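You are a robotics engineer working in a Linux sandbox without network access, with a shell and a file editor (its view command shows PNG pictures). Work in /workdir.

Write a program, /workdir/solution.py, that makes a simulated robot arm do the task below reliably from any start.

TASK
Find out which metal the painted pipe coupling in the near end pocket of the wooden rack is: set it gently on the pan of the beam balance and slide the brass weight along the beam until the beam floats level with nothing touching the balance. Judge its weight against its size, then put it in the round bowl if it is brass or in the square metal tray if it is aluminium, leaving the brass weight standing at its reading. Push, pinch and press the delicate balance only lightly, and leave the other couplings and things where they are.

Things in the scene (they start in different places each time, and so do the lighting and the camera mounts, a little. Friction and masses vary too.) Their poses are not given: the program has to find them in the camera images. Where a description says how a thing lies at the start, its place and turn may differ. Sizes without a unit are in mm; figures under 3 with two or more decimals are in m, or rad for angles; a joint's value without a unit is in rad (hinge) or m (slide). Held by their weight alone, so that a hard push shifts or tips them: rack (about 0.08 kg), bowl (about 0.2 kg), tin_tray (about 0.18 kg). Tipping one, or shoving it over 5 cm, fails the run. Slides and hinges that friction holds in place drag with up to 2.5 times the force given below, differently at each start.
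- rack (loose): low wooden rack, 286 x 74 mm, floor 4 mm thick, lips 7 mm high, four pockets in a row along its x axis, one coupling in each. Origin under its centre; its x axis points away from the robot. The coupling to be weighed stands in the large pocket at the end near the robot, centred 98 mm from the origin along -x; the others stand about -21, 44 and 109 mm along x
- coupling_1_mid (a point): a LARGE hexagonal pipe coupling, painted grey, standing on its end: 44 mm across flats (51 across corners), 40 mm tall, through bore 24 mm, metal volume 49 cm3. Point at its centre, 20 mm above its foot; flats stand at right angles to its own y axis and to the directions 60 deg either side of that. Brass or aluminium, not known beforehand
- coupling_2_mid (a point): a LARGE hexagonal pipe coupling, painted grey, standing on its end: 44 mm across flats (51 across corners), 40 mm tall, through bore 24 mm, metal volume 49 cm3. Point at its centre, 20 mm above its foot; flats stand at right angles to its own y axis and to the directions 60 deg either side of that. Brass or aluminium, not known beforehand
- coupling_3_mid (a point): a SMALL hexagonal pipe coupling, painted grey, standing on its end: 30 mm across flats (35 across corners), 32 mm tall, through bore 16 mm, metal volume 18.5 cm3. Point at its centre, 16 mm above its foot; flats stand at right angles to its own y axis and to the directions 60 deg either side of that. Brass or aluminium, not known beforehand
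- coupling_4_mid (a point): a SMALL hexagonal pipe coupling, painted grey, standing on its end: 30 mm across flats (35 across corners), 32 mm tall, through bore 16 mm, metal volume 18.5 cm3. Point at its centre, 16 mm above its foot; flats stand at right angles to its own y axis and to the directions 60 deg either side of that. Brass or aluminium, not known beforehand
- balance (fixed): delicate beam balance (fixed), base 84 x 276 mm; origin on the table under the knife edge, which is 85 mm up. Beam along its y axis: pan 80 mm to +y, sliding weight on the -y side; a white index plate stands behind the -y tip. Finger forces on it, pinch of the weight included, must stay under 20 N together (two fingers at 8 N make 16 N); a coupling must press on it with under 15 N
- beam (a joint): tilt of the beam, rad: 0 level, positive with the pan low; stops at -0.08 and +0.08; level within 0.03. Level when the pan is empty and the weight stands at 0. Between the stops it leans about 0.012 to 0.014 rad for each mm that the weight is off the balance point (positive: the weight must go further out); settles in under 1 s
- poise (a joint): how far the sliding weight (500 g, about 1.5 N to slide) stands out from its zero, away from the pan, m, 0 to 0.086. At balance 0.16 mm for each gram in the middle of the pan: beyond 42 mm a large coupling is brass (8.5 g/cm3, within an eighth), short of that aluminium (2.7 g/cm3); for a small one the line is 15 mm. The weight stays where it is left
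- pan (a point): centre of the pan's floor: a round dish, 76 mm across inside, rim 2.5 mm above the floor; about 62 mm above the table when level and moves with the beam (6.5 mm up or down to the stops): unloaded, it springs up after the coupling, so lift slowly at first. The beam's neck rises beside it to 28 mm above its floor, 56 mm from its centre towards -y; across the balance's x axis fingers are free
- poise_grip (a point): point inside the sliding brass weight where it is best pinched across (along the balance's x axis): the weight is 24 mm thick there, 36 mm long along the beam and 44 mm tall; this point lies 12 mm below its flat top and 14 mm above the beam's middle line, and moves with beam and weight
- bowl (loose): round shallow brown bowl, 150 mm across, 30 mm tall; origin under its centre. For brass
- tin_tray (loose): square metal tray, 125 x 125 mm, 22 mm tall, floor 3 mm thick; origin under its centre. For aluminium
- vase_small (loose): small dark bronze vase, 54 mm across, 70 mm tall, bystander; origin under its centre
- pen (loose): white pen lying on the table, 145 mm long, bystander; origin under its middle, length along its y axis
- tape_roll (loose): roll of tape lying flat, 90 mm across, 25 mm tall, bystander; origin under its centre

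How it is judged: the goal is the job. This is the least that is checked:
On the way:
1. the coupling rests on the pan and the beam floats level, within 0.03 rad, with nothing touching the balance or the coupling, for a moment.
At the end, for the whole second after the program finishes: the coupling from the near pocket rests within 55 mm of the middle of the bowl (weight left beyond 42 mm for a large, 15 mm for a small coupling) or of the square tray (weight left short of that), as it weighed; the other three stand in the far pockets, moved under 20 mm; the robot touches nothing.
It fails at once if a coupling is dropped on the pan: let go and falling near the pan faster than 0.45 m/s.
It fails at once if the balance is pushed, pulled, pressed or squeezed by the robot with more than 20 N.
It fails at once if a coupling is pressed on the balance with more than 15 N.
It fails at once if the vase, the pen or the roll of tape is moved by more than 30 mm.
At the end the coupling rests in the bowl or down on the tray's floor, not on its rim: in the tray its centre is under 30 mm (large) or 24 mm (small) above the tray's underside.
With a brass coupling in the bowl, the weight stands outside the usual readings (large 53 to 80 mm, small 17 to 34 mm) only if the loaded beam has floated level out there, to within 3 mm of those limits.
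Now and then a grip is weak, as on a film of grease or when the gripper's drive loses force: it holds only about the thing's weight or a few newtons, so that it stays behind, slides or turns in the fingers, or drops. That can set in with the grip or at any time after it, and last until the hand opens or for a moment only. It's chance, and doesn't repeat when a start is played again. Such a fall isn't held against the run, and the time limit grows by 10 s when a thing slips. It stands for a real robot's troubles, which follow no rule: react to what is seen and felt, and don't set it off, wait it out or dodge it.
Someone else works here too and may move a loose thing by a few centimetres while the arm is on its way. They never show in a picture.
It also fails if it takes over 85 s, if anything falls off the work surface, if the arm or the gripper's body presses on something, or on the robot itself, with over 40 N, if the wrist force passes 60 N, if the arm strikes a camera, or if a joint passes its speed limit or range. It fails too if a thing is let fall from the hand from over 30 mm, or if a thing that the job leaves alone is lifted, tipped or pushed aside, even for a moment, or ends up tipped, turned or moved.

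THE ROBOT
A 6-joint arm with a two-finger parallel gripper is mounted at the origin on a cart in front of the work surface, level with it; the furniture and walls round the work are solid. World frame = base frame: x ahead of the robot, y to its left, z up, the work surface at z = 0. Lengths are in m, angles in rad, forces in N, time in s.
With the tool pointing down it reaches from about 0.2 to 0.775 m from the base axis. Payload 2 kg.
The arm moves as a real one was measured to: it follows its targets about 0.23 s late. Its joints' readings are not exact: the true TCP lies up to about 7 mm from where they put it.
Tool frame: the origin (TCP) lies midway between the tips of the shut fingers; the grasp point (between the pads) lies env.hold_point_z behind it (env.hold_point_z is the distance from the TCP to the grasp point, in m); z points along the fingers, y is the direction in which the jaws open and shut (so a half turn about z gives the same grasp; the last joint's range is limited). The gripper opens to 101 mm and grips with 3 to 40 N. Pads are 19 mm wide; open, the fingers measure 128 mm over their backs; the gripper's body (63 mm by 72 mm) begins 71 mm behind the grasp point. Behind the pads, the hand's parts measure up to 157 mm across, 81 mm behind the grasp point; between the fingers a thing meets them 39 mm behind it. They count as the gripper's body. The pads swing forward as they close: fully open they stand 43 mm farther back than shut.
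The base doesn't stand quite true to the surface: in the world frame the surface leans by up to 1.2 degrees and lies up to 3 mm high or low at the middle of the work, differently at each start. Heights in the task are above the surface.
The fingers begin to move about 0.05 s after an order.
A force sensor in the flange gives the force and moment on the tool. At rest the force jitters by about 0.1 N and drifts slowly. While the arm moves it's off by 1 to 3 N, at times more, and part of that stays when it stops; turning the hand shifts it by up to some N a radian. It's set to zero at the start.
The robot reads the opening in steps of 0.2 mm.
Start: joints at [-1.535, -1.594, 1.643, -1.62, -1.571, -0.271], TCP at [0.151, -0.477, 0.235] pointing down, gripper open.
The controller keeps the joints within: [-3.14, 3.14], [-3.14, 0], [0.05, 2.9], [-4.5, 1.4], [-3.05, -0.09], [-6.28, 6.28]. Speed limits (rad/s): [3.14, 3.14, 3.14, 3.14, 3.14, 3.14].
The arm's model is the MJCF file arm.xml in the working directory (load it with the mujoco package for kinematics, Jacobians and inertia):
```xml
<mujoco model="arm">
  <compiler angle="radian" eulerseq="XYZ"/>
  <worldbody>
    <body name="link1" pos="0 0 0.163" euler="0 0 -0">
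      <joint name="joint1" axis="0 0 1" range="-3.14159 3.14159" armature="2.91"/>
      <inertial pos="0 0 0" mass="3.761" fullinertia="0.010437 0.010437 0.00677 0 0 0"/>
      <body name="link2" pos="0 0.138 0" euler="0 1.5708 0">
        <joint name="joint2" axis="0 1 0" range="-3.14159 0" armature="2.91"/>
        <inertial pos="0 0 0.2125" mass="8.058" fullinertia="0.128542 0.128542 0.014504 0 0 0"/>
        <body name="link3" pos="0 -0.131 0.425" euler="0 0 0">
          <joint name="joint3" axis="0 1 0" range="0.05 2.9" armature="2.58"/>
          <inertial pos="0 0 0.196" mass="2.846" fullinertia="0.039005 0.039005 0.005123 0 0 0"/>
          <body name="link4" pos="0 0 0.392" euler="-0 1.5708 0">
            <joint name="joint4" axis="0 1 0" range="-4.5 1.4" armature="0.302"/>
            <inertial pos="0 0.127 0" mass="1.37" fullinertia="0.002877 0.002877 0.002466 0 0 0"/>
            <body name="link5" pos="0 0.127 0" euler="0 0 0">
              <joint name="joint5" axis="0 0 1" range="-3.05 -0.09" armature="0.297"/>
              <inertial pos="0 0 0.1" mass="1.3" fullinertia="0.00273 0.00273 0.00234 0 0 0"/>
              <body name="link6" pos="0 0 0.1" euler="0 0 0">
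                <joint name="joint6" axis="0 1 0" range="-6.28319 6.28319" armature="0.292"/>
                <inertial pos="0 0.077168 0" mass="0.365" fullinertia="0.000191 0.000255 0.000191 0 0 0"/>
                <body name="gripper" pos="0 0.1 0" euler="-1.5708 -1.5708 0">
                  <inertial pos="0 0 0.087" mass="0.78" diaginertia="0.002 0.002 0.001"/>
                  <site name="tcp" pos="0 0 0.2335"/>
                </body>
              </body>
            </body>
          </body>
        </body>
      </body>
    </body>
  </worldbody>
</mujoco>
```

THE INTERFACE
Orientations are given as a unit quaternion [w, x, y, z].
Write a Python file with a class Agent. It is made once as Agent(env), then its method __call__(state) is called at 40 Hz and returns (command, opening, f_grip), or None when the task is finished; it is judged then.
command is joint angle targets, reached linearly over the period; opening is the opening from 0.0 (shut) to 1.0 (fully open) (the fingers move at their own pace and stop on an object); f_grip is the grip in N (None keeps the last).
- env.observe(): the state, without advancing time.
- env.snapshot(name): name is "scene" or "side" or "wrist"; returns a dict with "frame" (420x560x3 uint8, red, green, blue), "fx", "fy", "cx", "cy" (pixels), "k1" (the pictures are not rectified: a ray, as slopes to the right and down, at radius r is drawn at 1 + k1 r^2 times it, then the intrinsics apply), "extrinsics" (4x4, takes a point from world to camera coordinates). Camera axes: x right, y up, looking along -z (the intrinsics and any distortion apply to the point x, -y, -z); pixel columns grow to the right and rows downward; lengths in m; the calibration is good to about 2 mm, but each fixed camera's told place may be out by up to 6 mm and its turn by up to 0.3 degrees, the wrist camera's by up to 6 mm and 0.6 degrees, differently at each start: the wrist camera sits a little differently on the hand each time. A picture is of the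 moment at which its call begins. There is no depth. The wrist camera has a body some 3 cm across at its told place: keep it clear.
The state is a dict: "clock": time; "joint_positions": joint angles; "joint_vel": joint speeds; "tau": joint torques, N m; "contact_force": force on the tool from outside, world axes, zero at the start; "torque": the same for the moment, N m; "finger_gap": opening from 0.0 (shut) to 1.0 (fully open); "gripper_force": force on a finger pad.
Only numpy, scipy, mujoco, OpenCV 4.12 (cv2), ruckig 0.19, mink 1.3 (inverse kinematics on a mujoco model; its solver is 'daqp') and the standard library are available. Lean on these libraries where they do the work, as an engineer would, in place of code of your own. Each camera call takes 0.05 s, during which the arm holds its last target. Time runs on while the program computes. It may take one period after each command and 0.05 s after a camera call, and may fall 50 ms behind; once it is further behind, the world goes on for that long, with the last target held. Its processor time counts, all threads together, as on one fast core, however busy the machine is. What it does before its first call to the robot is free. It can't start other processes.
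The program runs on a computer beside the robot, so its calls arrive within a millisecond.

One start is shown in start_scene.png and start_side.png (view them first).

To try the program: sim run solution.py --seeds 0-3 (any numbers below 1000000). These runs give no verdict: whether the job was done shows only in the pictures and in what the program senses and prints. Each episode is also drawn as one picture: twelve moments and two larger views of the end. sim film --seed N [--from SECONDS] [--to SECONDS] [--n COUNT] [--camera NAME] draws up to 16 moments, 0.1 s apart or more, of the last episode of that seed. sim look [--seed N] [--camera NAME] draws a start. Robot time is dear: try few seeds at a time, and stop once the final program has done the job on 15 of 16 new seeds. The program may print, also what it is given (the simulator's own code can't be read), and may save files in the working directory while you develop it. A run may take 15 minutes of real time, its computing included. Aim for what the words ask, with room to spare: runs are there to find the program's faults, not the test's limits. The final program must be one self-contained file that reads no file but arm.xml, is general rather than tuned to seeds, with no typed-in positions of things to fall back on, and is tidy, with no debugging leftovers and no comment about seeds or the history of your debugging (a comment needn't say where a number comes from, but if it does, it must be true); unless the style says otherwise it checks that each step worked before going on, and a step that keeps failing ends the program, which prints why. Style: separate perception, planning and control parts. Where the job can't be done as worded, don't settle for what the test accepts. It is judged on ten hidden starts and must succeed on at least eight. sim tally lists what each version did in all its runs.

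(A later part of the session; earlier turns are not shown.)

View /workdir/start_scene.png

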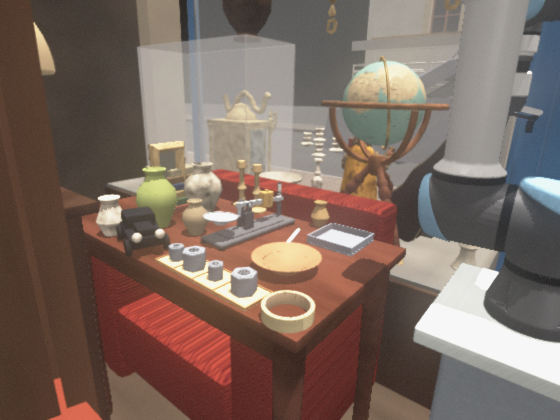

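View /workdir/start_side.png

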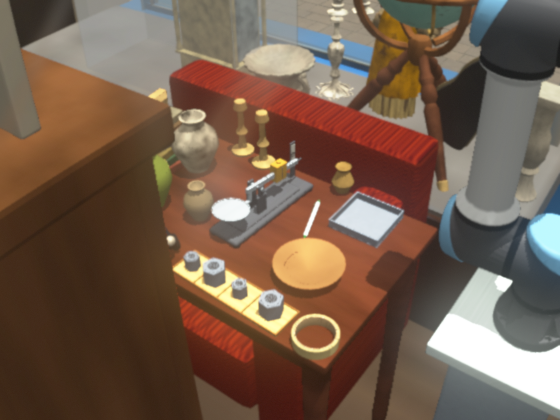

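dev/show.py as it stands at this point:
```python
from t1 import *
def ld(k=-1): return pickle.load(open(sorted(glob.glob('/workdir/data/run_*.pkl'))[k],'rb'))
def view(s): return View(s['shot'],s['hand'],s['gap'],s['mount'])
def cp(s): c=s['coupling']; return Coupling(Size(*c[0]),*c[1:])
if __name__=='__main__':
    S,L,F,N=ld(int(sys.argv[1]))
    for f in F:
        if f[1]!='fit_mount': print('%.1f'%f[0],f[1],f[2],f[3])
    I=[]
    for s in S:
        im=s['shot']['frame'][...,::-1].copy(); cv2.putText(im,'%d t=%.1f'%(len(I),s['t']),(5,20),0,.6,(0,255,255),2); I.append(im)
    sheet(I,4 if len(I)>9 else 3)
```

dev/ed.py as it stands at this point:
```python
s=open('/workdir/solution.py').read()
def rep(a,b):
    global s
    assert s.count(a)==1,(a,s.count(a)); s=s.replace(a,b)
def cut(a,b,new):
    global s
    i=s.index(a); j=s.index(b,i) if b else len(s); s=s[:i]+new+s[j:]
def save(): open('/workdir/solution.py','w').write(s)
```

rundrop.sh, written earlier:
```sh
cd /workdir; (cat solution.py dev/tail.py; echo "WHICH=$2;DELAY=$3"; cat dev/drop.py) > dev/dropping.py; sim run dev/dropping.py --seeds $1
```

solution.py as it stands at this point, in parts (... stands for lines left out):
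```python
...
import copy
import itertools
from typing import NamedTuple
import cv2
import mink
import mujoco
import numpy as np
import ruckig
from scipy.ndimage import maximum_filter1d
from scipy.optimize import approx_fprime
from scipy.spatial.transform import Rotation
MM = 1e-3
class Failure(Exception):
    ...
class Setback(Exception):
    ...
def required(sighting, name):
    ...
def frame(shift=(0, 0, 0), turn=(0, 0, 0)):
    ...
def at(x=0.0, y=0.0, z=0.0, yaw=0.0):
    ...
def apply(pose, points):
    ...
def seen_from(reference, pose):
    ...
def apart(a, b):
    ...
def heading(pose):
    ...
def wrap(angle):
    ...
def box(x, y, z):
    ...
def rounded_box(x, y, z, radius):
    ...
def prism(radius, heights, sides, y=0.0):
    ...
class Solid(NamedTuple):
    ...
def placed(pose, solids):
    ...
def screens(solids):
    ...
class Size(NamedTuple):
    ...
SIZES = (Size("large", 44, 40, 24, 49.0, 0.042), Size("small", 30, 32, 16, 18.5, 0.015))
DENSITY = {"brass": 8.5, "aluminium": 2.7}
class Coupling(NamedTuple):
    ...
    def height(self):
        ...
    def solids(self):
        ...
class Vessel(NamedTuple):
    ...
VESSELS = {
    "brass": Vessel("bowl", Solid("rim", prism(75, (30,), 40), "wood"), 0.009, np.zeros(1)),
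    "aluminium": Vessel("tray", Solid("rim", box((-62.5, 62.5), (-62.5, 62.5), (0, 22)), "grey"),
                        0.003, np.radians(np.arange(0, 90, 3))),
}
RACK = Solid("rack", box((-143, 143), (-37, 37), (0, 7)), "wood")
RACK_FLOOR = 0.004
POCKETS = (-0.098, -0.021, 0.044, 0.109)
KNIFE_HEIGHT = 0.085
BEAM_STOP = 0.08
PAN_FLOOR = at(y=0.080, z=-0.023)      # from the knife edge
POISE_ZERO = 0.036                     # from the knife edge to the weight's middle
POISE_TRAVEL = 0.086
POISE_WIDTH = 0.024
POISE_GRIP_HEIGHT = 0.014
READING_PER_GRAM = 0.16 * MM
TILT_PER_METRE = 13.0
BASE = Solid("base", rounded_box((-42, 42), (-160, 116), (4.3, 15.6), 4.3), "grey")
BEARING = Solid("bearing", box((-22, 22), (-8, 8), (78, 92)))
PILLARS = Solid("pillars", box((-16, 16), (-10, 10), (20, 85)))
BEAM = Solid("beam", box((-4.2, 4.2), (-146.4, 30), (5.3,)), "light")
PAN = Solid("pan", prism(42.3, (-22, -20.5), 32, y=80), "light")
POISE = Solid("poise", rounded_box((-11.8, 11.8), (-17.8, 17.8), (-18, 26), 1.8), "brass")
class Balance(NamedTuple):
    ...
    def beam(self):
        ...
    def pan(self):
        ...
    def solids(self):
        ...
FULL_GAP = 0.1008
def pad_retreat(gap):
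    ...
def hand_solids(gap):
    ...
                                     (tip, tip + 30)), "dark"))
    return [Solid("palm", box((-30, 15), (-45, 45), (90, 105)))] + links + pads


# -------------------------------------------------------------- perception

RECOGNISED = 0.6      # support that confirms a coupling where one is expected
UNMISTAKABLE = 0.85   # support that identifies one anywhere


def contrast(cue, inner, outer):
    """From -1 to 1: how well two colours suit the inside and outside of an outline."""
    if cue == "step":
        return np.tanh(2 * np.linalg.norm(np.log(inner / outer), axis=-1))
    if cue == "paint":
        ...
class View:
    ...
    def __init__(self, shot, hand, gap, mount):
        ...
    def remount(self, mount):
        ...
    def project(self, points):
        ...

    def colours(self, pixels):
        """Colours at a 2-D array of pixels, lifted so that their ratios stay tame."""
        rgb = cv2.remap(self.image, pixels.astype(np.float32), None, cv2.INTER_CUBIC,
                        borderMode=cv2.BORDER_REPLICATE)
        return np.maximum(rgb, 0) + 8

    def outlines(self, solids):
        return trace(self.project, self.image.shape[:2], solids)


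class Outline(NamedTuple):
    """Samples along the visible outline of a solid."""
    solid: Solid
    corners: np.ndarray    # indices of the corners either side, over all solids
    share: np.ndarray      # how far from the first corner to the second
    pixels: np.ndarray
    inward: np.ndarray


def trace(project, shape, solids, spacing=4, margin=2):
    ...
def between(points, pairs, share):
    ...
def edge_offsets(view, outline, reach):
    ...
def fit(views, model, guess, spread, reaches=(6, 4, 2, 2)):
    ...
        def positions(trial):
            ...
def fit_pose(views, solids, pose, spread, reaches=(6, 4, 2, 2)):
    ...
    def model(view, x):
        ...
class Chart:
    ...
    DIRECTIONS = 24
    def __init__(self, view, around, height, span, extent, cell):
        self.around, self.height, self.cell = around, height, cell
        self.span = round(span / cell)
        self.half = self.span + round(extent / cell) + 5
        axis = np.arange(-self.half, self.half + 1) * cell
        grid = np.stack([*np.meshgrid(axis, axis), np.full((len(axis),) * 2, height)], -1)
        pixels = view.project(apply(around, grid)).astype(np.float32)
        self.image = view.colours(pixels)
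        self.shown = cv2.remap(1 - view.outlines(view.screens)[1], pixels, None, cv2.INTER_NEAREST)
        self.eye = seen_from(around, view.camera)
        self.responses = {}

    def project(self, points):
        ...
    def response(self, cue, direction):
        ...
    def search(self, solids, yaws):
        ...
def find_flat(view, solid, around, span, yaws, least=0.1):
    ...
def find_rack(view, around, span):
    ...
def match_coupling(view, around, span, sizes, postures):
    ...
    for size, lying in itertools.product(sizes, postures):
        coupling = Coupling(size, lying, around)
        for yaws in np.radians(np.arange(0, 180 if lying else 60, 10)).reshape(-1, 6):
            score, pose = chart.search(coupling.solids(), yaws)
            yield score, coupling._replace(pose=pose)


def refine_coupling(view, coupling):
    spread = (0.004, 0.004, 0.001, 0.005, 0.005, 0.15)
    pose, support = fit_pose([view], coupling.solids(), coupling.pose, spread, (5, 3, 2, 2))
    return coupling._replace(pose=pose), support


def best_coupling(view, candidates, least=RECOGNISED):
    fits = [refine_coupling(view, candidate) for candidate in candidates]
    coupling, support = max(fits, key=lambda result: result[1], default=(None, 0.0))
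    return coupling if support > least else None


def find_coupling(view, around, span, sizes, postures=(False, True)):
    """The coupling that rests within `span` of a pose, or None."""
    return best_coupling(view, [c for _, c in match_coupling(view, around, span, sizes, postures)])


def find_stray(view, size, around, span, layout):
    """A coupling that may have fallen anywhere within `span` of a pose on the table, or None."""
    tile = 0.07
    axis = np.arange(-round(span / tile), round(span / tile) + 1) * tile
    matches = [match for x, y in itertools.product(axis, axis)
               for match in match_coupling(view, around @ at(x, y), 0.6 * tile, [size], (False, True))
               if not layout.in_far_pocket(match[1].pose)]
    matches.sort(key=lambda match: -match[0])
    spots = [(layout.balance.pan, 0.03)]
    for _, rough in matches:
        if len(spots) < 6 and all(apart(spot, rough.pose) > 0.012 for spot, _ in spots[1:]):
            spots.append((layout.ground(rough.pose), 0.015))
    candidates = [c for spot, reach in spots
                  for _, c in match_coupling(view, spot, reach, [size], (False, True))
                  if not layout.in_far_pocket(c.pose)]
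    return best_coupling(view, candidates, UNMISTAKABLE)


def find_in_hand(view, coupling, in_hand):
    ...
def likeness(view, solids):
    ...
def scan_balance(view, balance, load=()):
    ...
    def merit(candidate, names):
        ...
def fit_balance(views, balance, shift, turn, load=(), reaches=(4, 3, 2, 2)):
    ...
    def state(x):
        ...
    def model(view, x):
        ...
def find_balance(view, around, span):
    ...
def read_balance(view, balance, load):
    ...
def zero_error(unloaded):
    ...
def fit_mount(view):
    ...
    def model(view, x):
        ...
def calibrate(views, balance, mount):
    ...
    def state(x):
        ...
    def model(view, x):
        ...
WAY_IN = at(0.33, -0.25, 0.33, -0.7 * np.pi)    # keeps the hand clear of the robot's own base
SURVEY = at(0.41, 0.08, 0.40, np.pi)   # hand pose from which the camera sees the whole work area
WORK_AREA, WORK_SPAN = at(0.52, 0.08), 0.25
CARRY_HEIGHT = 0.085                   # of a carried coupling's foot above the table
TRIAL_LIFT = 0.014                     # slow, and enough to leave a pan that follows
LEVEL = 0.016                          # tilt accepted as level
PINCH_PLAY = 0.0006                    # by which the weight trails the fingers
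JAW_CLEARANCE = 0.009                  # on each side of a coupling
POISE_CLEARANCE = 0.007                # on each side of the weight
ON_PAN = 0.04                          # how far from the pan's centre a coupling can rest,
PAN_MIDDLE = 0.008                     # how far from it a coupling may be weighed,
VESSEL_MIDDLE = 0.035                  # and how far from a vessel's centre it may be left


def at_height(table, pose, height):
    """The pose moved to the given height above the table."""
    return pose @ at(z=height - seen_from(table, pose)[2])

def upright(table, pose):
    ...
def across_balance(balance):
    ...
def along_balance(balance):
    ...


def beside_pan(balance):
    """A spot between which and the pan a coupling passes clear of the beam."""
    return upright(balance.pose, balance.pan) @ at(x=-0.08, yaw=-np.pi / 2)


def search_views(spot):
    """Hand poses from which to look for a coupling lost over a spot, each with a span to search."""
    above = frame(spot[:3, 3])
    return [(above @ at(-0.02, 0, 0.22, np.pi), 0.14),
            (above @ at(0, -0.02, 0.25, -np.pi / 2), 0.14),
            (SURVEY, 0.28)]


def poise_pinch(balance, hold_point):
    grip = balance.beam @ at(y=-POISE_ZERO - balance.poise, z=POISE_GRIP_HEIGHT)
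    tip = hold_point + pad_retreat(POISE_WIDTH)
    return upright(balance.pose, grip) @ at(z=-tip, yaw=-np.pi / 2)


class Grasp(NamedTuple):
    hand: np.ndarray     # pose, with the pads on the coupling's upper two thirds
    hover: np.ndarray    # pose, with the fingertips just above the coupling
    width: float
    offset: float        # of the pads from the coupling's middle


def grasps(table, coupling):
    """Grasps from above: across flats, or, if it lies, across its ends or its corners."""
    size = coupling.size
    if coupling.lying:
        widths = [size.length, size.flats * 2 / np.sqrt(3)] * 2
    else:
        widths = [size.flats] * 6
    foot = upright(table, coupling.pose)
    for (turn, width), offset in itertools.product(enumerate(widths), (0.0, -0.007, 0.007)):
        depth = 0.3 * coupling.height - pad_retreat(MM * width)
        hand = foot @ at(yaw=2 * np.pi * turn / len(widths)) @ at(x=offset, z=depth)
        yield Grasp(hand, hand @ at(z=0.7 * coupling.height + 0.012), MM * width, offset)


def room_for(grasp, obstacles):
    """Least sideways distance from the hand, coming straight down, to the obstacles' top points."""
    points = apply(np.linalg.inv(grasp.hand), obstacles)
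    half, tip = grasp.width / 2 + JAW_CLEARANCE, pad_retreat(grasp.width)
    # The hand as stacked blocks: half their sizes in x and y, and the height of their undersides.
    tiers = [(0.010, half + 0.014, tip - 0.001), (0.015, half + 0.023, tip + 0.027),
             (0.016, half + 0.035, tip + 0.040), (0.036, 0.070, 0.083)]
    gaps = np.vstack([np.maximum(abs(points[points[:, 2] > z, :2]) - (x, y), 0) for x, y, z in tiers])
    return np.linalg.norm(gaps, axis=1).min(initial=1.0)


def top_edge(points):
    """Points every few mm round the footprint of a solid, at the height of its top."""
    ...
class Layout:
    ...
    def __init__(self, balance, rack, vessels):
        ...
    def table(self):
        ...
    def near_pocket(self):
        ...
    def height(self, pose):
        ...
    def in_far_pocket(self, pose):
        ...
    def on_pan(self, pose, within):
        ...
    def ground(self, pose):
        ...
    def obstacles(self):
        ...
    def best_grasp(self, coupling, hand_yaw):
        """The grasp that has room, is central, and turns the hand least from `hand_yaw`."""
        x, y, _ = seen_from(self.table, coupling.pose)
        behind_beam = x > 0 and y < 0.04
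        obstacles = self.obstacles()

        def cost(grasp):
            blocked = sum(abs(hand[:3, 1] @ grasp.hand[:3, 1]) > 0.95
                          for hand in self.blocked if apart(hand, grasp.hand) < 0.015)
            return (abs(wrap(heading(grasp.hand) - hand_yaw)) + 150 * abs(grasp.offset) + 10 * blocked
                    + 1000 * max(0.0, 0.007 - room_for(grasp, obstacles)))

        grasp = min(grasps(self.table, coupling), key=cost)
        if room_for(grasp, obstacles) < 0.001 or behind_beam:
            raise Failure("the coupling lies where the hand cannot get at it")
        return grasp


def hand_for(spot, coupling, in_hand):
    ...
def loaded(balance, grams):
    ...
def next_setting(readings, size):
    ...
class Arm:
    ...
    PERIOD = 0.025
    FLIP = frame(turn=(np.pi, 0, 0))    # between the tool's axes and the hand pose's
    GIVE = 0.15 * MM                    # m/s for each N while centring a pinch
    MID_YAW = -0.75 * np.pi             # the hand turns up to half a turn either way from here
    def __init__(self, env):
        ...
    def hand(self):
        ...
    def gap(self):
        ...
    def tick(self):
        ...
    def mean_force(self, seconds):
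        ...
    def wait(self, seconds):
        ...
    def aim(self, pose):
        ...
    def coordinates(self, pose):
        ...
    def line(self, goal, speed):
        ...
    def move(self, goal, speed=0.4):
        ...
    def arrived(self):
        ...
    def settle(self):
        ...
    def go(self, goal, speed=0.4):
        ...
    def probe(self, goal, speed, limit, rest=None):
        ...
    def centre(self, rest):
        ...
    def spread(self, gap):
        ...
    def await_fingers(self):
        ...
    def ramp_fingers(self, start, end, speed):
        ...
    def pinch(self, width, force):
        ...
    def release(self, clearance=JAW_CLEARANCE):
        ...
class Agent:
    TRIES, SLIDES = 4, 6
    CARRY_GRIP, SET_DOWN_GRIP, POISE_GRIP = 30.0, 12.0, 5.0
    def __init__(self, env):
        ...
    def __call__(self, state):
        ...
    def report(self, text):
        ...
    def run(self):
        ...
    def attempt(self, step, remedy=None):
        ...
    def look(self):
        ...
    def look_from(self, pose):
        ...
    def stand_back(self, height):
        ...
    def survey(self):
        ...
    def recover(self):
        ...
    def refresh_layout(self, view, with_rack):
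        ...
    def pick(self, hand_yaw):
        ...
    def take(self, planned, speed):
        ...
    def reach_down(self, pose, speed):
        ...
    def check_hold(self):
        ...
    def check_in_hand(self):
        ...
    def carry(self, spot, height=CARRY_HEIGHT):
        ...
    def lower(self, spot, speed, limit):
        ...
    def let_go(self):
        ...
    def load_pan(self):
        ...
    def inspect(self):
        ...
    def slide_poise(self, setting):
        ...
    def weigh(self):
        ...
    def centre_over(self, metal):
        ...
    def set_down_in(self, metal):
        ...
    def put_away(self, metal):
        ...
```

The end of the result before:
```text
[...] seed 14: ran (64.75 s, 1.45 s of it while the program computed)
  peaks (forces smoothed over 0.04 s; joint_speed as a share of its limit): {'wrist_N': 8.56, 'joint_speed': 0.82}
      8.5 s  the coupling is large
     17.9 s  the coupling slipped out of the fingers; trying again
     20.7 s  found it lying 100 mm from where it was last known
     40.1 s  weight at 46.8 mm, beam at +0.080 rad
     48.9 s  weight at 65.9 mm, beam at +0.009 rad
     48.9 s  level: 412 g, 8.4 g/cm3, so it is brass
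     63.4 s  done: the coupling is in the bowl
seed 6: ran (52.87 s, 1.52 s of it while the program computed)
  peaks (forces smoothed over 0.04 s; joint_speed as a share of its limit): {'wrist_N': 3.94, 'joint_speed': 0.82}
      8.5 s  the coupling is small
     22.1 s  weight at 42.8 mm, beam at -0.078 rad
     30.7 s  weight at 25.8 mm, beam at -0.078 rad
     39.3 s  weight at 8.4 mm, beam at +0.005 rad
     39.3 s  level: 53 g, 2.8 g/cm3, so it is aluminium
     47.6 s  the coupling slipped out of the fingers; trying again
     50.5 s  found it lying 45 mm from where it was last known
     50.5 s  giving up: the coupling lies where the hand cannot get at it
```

```bash
cd /workdir/dev; cat > g8.py <<'E'
from show import *
I=[]
for k in range(-8,0):
    S,L,F,N=ld(k); print(k,len(S),N[-2:])
    if any('giving' in n[1] for n in N[-2:]):
        I+= [s['shot']['frame'][...,::-1] for s in S[-3:]]
    if any('147 g' in n[1] for n in N) and 'done' in N[-1][1]:
        J=[s for s in S if 48<s['t']<59]; I+=[s['shot']['frame'][...,::-1] for s in J[:3]]
        print([(f[2]) for f in F if 54<f[0]<55])
sheet(I)
E
python g8.py
```

View /workdir/a.png

```text
-8 26 [(0, ''), (80.3333, 'done: the coupling is in the bowl')]
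-7 9 [(16.075, 'the coupling slipped out of the fingers; trying again'), (24.4667, 'giving up: the coupling cannot be found')]
-6 17 [(48.825, 'found it lying 90 mm from where it was last known'), (0, '')]
-5 19 [(58.025, 'found it lying 0 mm from where it was last known'), (0, '')]
-4 24 [(0, ''), (74.6917, 'done: the coupling is in the bowl')]
[{'body': 0.41, 'top': 0.37}, {'body': 0.42, 'top': 0.35}, {'body': 0.34, 'top': 0.43}, {'body': 0.42, 'top': 0.33}]
-3 8 [(20.725, 'found it lying 100 mm from where it was last known'), (0, '')]
-2 21 [(48.85, 'level: 412 g, 8.4 g/cm3, so it is brass'), (63.4, 'done: the coupling is in the bowl')]
-1 18 [(50.5, 'found it lying 45 mm from where it was last known'), (50.5, 'giving up: the coupling lies where the hand cannot get at it')]
```

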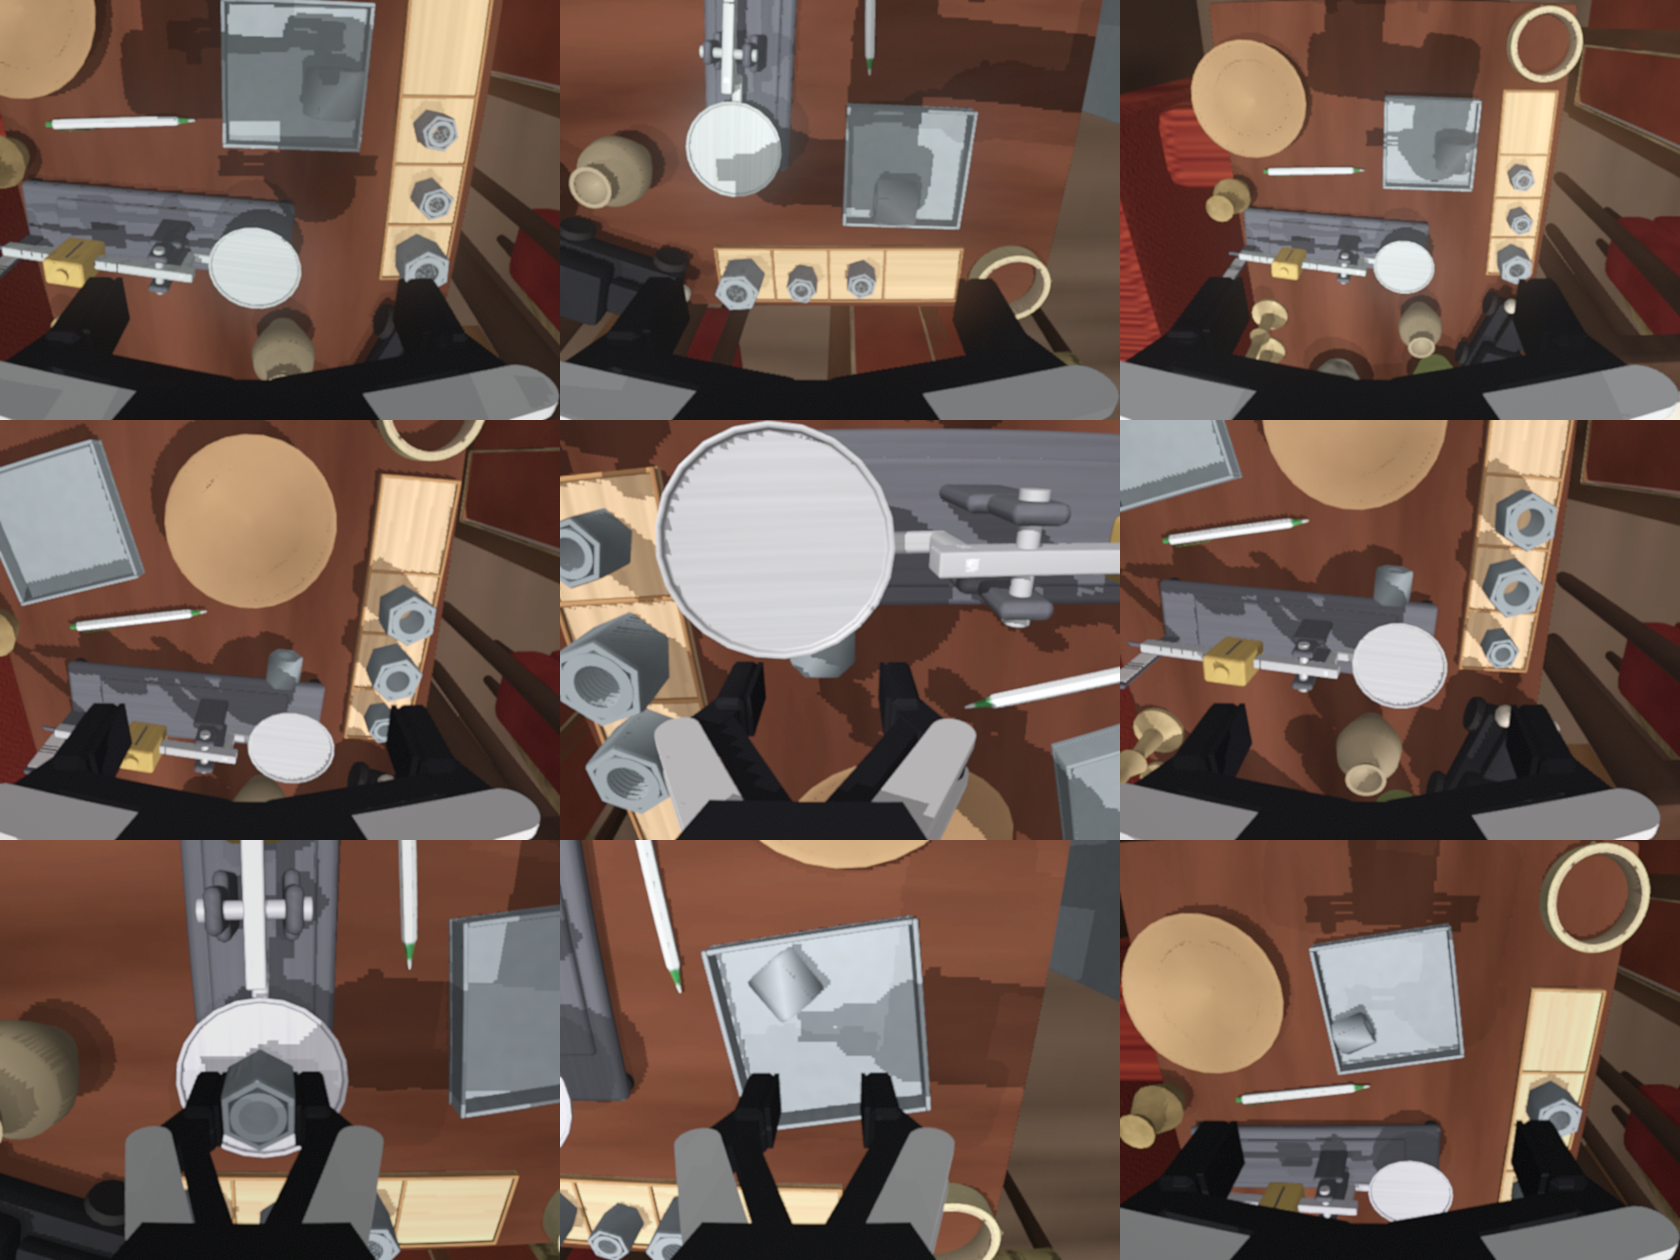

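```bash
cd /workdir/dev; python - <<'E'
from ed import *
cut('def search_views','def poise_pinch','''def search_views(spot):
    """Hand poses from which to look for a coupling lost over a spot, each with a span to search.

    The arm's shadow can hide a grey coupling, so the later views stand to one side.
    """
    above = frame(spot[:3, 3])
    inward = np.sign(WORK_AREA[1, 3] - spot[1, 3])
    return [(above @ at(-0.02, 0, 0.22, np.pi), 0.14),
            (above @ at(-0.04, 0.17 * inward, 0.25, np.pi), 0.14),
            (above @ at(0, -0.12, 0.25, -np.pi / 2), 0.14),
            (SURVEY, 0.28)]


''')
cut('class Grasp','def room_for','''class Grasp(NamedTuple):
    hand: np.ndarray
    hover: np.ndarray    # the hand with its fingertips just above the coupling
    width: float
    offset: float        # of the pads from their best place, on the coupling's upper two thirds


def grasps(table, coupling):
    """Grasps from above: across flats, or, if it lies, across its ends or its corners."""
    size, height = coupling.size, coupling.height
    across_corners = size.flats * 2 / np.sqrt(3)
    widths = [size.length, across_corners] * 2 if coupling.lying else [size.flats] * 6
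    foot = upright(table, coupling.pose)
    for turn, width in enumerate(widths):
        deepest = foot @ at(z=0.3 * height - pad_retreat(MM * width), yaw=2 * np.pi * turn / len(widths))
        raises = (0.0,) if width == across_corners else (0.0, 0.4 * height)
        for x, z in itertools.product((0.0, -0.007, 0.007), raises):
            yield Grasp(deepest @ at(x=x, z=z), deepest @ at(x=x, z=0.7 * height + 0.012),
                        MM * width, abs(x) + z)


def blocks_sight(grasp, obstacles):
    """Whether something stands between the camera and the coupling."""
    x, y, z = apply(np.linalg.inv(grasp.hand), obstacles).T
    return bool(np.any((0 < x) & (x < 0.05) & (abs(y) < 0.02) & (z > 0.045)))


''')
rep('''            return (abs(wrap(heading(grasp.hand) - hand_yaw)) + 150 * abs(grasp.offset) + 10 * blocked
                    + 1000''','''            return (abs(wrap(heading(grasp.hand) - hand_yaw)) + 150 * grasp.offset
                    + 10 * blocked + 4 * blocks_sight(grasp, obstacles)
                    + 1000''')
rep('is central, and turns the hand least from','is central, in sight, and turns the hand least from')
rep('VESSEL_MIDDLE = 0.035','VESSEL_MIDDLE = 0.045')
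save()
E
cd ..;  f(){ bash dev/rundrop.sh $@ | grep -vE "data/|drawn|1 run|printed"; }; f 13 1 0.9;  f 6 4 1.0
```

```text
seed 13: ran (31.12 s, 6.3 s of it while the program computed)
  peaks (forces smoothed over 0.04 s; joint_speed as a share of its limit): {'wrist_N': 4.1, 'joint_speed': 0.82}; upsets: ['bowl was moved 32 mm at 6.0 s']
      8.5 s  the coupling is large
     16.1 s  the coupling slipped out of the fingers; trying again
     27.0 s  giving up: the coupling cannot be found
seed 6: ran (69.15 s, 7.62 s of it while the program computed)
  peaks (forces smoothed over 0.04 s; joint_speed as a share of its limit): {'wrist_N': 3.92, 'joint_speed': 0.82}
      8.5 s  the coupling is small
     22.1 s  weight at 42.8 mm, beam at -0.078 rad
     30.7 s  weight at 25.8 mm, beam at -0.078 rad
     39.4 s  weight at 8.4 mm, beam at +0.005 rad
     39.4 s  level: 52 g, 2.8 g/cm3, so it is aluminium
     47.5 s  the coupling slipped out of the fingers; trying again
     52.8 s  found it standing 165 mm from where it was last known
     55.4 s  the coupling is not seen; trying again
     65.3 s  giving up: the coupling cannot be found
```

```bash
cd /workdir/dev; cat > g9.py <<'E'
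from show import *
I=[]
S,L,F,N=ld(-3); print(N[-1]); I+=[s['shot']['frame'][...,::-1] for s in S[-4:]]
for s in S[-4:]:
    b=sorted([f for f in F if abs(f[0]-s['t'])<.01 and 'body' in f[2]],key=lambda f:-f[2]['body'])[:3]; print([f[2] for f in b])
S,L,F,N=ld(-1); J=[s for s in S if s['t']>48]; print(N[-1],len(J)); I+=[s['shot']['frame'][...,::-1] for s in J]
for s in J:
    b=sorted([f for f in F if abs(f[0]-s['t'])<.01 and 'body' in f[2]],key=lambda f:-f[2]['body'])[:3]; print(s['t'],[f[2] for f in b])
c=cp(J[2]); I[5]=draw(view(J[1]),placed(c.pose,c.solids()),1)
sheet(I,4)
E
python g9.py
```

View /workdir/a.png

```text
(27.0, 'giving up: the coupling cannot be found')
[{'body': 0.55, 'top': 0.44}, {'body': 0.5, 'top': 0.21}, {'body': 0.48, 'bore': 0.12, 'top': 0.55}]
[{'body': 0.75, 'top': 0.67}, {'body': 0.75, 'top': 0.67}, {'body': 0.72, 'top': 0.67}]
[{'body': 0.56, 'top': 0.44}, {'body': 0.55, 'top': 0.64}, {'body': 0.53, 'top': 0.61}]
[{'body': 0.62, 'top': 0.9}, {'body': 0.6, 'top': 0.9}, {'body': 0.6, 'top': 0.58}]
(65.3417, 'giving up: the coupling cannot be found') 7
50.4833 [{'body': 0.66, 'top': 0.68, 'bore': 0.5}, {'body': 0.55, 'top': 0.52, 'bore': 0.0}, {'body': 0.5, 'top': 0.7}]
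52.8 [{'body': 1.0}, {'body': 1.0}, {'body': 0.58, 'top': 0.52, 'bore': 1.0}]
55.3917 [{'body': 0.4, 'top': 0.35, 'bore': 0.15}, {'body': 0.28, 'top': 0.18, 'bore': 0.21}]
57.5917 [{'body': 0.69, 'top': 0.46}, {'body': 0.6, 'top': 0.31}, {'body': 0.54, 'top': 0.44}]
59.9583 [{'body': 0.64, 'top': 0.6}, {'body': 0.62, 'top': 0.63}, {'body': 0.62, 'top': 0.56}]
62.6083 [{'body': 0.74, 'top': 0.55}, {'body': 0.68, 'top': 0.52}, {'body': 0.67, 'top': 0.48}]
65.3417 [{'body': 0.71, 'top': 0.88}, {'body': 0.71, 'top': 0.69}, {'body': 0.68, 'top': 0.56, 'bore': 0.5}]
```

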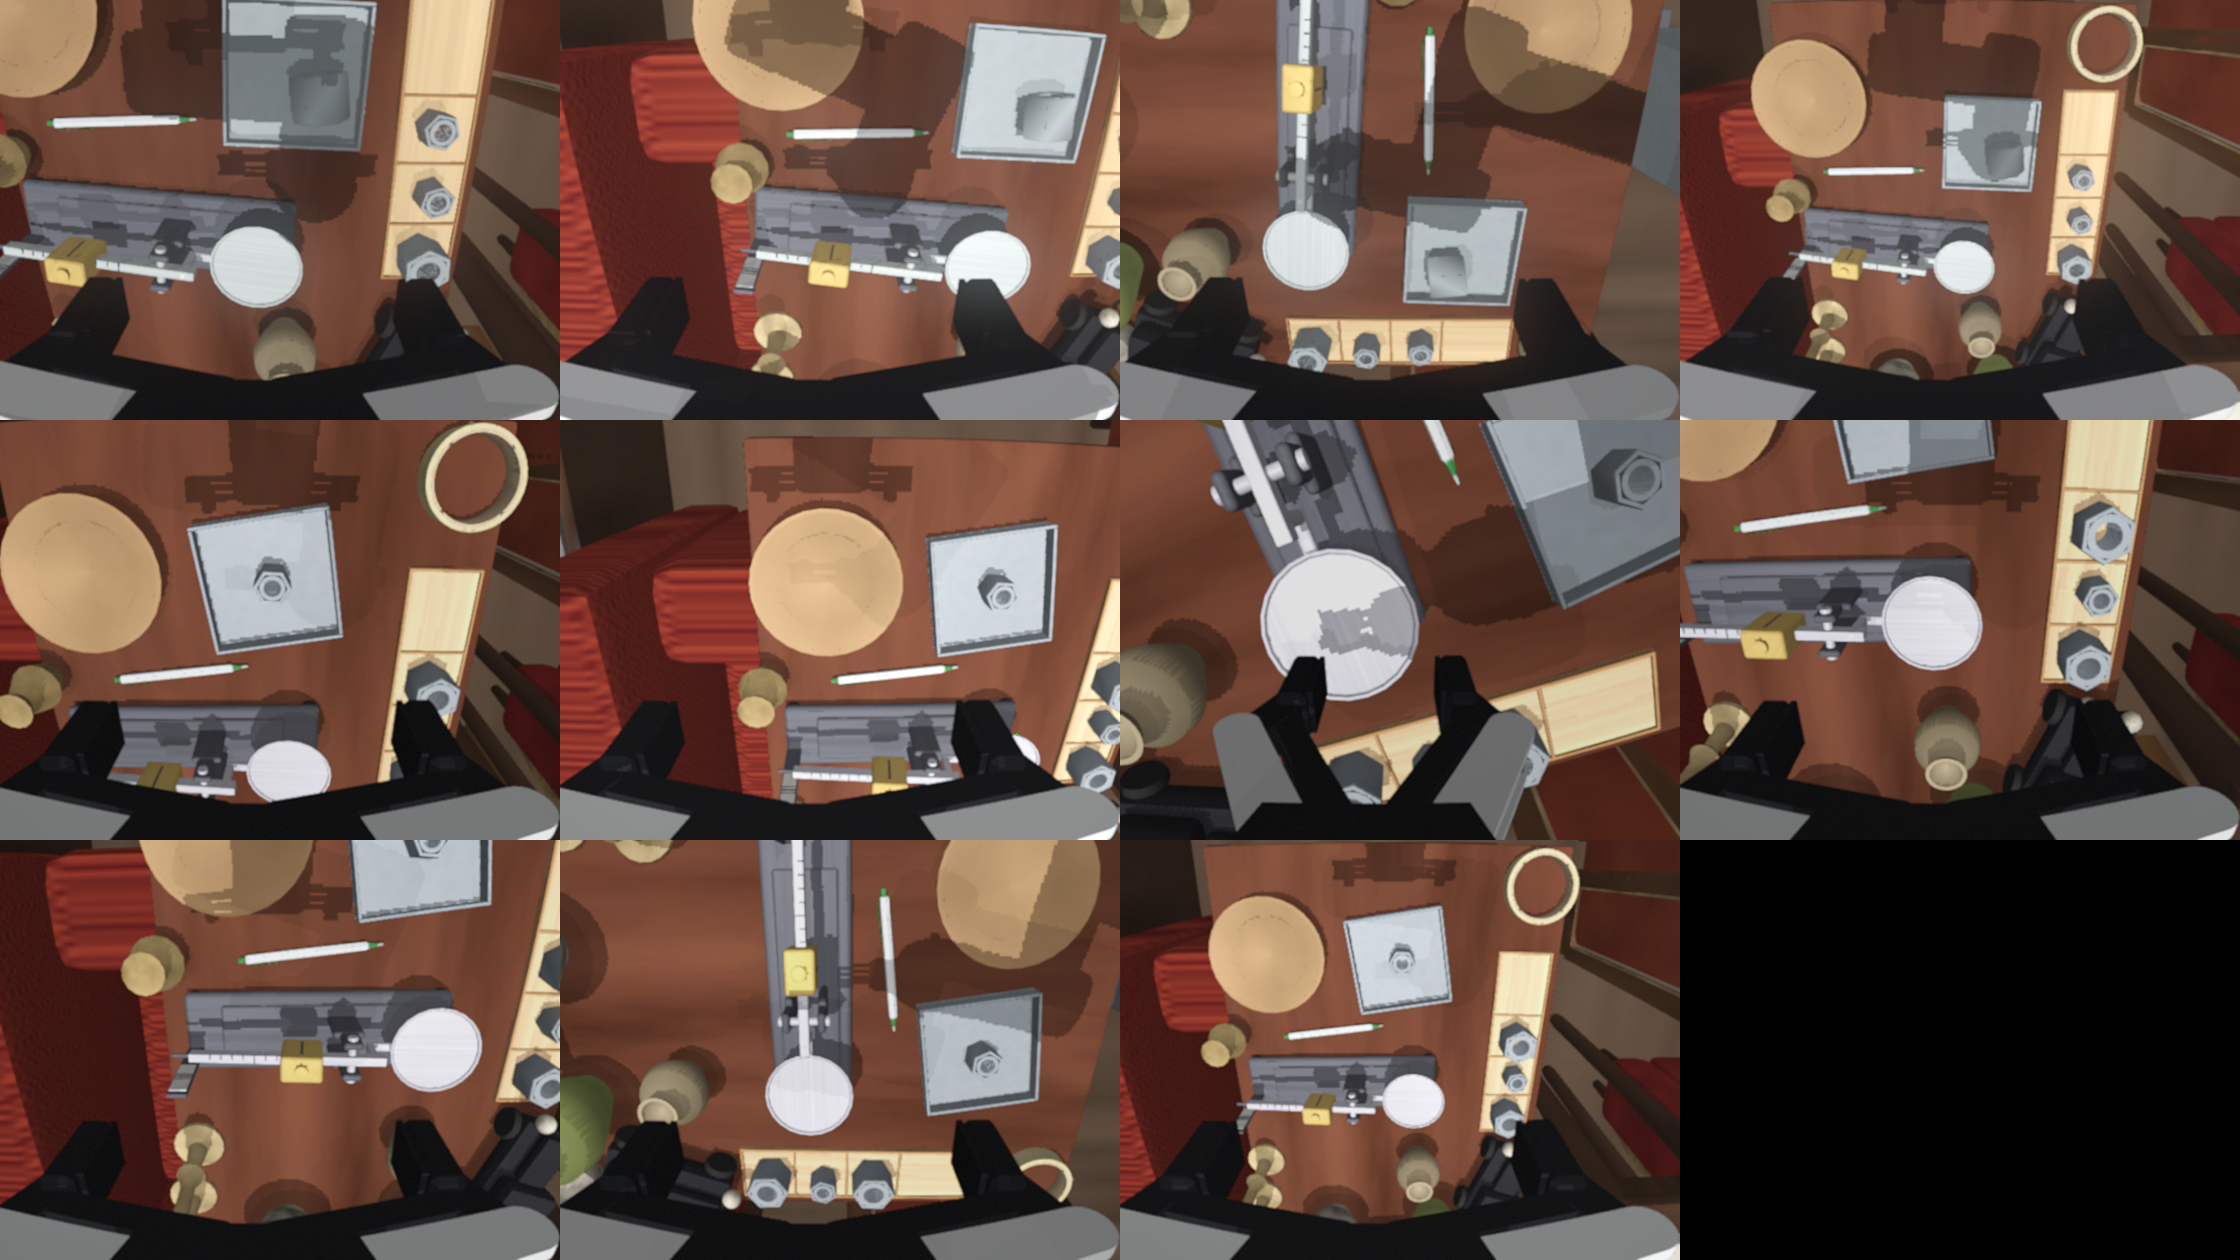

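```bash
cd /workdir/dev; python - <<'E'
from ed import *
cut('def refine_coupling','def find_coupling','''def refine_coupling(view, coupling):
    """The coupling fitted closely, and its support; that is nil if much of it is out of sight."""
    spread = (0.004, 0.004, 0.001, 0.005, 0.005, 0.15)
    pose, support = fit_pose([view], coupling.solids(), coupling.pose, spread, (5, 3, 2, 2))
    in_sight = view.in_sight(apply(pose, coupling.solids()[-1].points)).mean()
    return coupling._replace(pose=pose), support if in_sight > 0.7 else 0.0


def best_coupling(view, candidates, least=lambda pose: RECOGNISED):
    """The best supported candidate among those with more support than `least` asks at their pose."""
    fits = [refine_coupling(view, candidate) for candidate in candidates]
    fits = [(coupling, support) for coupling, support in fits if support > least(coupling.pose)]
    return max(fits, key=lambda result: result[1])[0] if fits else None


''')
rep('''    return best_coupling(view, candidates, UNMISTAKABLE)
''','''    tray = layout.vessels["aluminium"]
    return best_coupling(view, candidates, lambda pose: IN_TRAY if apart(tray, pose) < 0.06 else ANYWHERE)
''')
rep('''UNMISTAKABLE = 0.85   # support that identifies one anywhere
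''','''ANYWHERE = 0.85       # support that identifies one among other things
IN_TRAY = 0.7         # the same in the tray, which is bare but of the coupling's colour
''')
rep('''    def outlines(self, solids):
        return trace(self.project, self.image.shape[:2], solids)
''','''    def outlines(self, solids):
        return trace(self.project, self.image.shape[:2], solids)

    def in_sight(self, points):
        """For each point, 1 if it is in the picture and not behind the hand, else 0."""
        pixels = self.project(np.atleast_2d(points) if points.ndim > 2 else points[None])
        return cv2.remap(1 - self.outlines(self.screens)[1], pixels.astype(np.float32), None,
                         cv2.INTER_NEAREST)
''')
rep('self.project(np.atleast_2d(points) if points.ndim > 2 else points[None])','self.project(points)')
rep('"""For each point, 1 if','"""For a 2-D array of points, 1 where each')
rep('1 where each it is in the picture and not behind the hand, else 0."""','1 for those in the picture and not behind the hand, else 0."""')
rep('coupling.solids()[-1].points)).mean()','coupling.solids()[-1].points)[None]).mean()')
rep('''        pixels = view.project(apply(around, grid)).astype(np.float32)
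        self.image = view.colours(pixels)
        self.shown = cv2.remap(1 - view.outlines(view.screens)[1], pixels, None, cv2.INTER_NEAREST)
''','''        points = apply(around, grid)
        self.image, self.shown = view.colours(view.project(points)), view.in_sight(points)
''')
rep('''        return cv2.remap(1 - self.outlines(self.screens)[1], pixels.astype(np.float32), None,
                         cv2.INTER_NEAREST)
''','''        _, hidden = self.outlines(self.screens)
        return cv2.remap(1 - hidden, pixels.astype(np.float32), None, cv2.INTER_NEAREST)
''')
save()
E
cat > g10.py <<'E'
from show import *
for k,t0 in ((-3,17),(-1,48)):
  S,L,F,N=ld(k); J=[s for s in S if s['t']>t0]
  for s in J[:4]:
    lay=Layout(Balance(*s['balance']),s['rack'],s['vessels']); tr=lay.vessels['aluminium']
    c=find_stray(view(s),cp(s).size,at_height(lay.table,upright(lay.table,tr),0)@at(.02,.02),.14,lay)
    print(k,s['t'],c and (c.lying,seen_from(tr,c.pose),refine_coupling(view(s),c)[1]))
    if c:
      try: g=lay.best_grasp(c,np.pi); print('   ',g.width,g.offset,room_for(g,lay.obstacles()))
      except Failure as e: print(e)
E
python g10.py; cd ..;  f(){ bash dev/rundrop.sh $@ | grep -vE "data/|drawn|1 run|printed"; }; f 13 1 0.9
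```

```text
-3 18.8583 None
-3 21.2833 None
-3 24.1333 None
-3 27.0 None
-1 50.4833 (False, array([-0.0093,  0.0052,  0.001 ]), 0.8178571428571428)
    0.03 0.0 0.01838001211476247
-1 52.8 (False, array([-0.0014,  0.0028, -0.0002]), 0.8086451612903226)
    0.03 0.0 0.020511192435665695
-1 55.3917 (False, array([0.0009, 0.0068, 0.0003]), 0.904047619047619)
    0.03 0.0 0.016459530051006633
-1 57.5917 None
seed 13: ran (53.42 s, 10.82 s of it while the program computed)
  peaks (forces smoothed over 0.04 s; joint_speed as a share of its limit): {'wrist_N': 4.15, 'joint_speed': 0.82}; upsets: ['bowl was moved 32 mm at 6.1 s']
      8.5 s  the coupling is large
     16.1 s  the coupling slipped out of the fingers; trying again
     27.1 s  found it lying 68 mm from where it was last known
     33.7 s  the coupling is not seen; trying again
     38.1 s  found it standing 9 mm from where it was last known
     42.9 s  the coupling is not seen; trying again
     47.3 s  found it standing 1 mm from where it was last known
     52.1 s  giving up: the coupling is not seen, at the last of 4 tries
```

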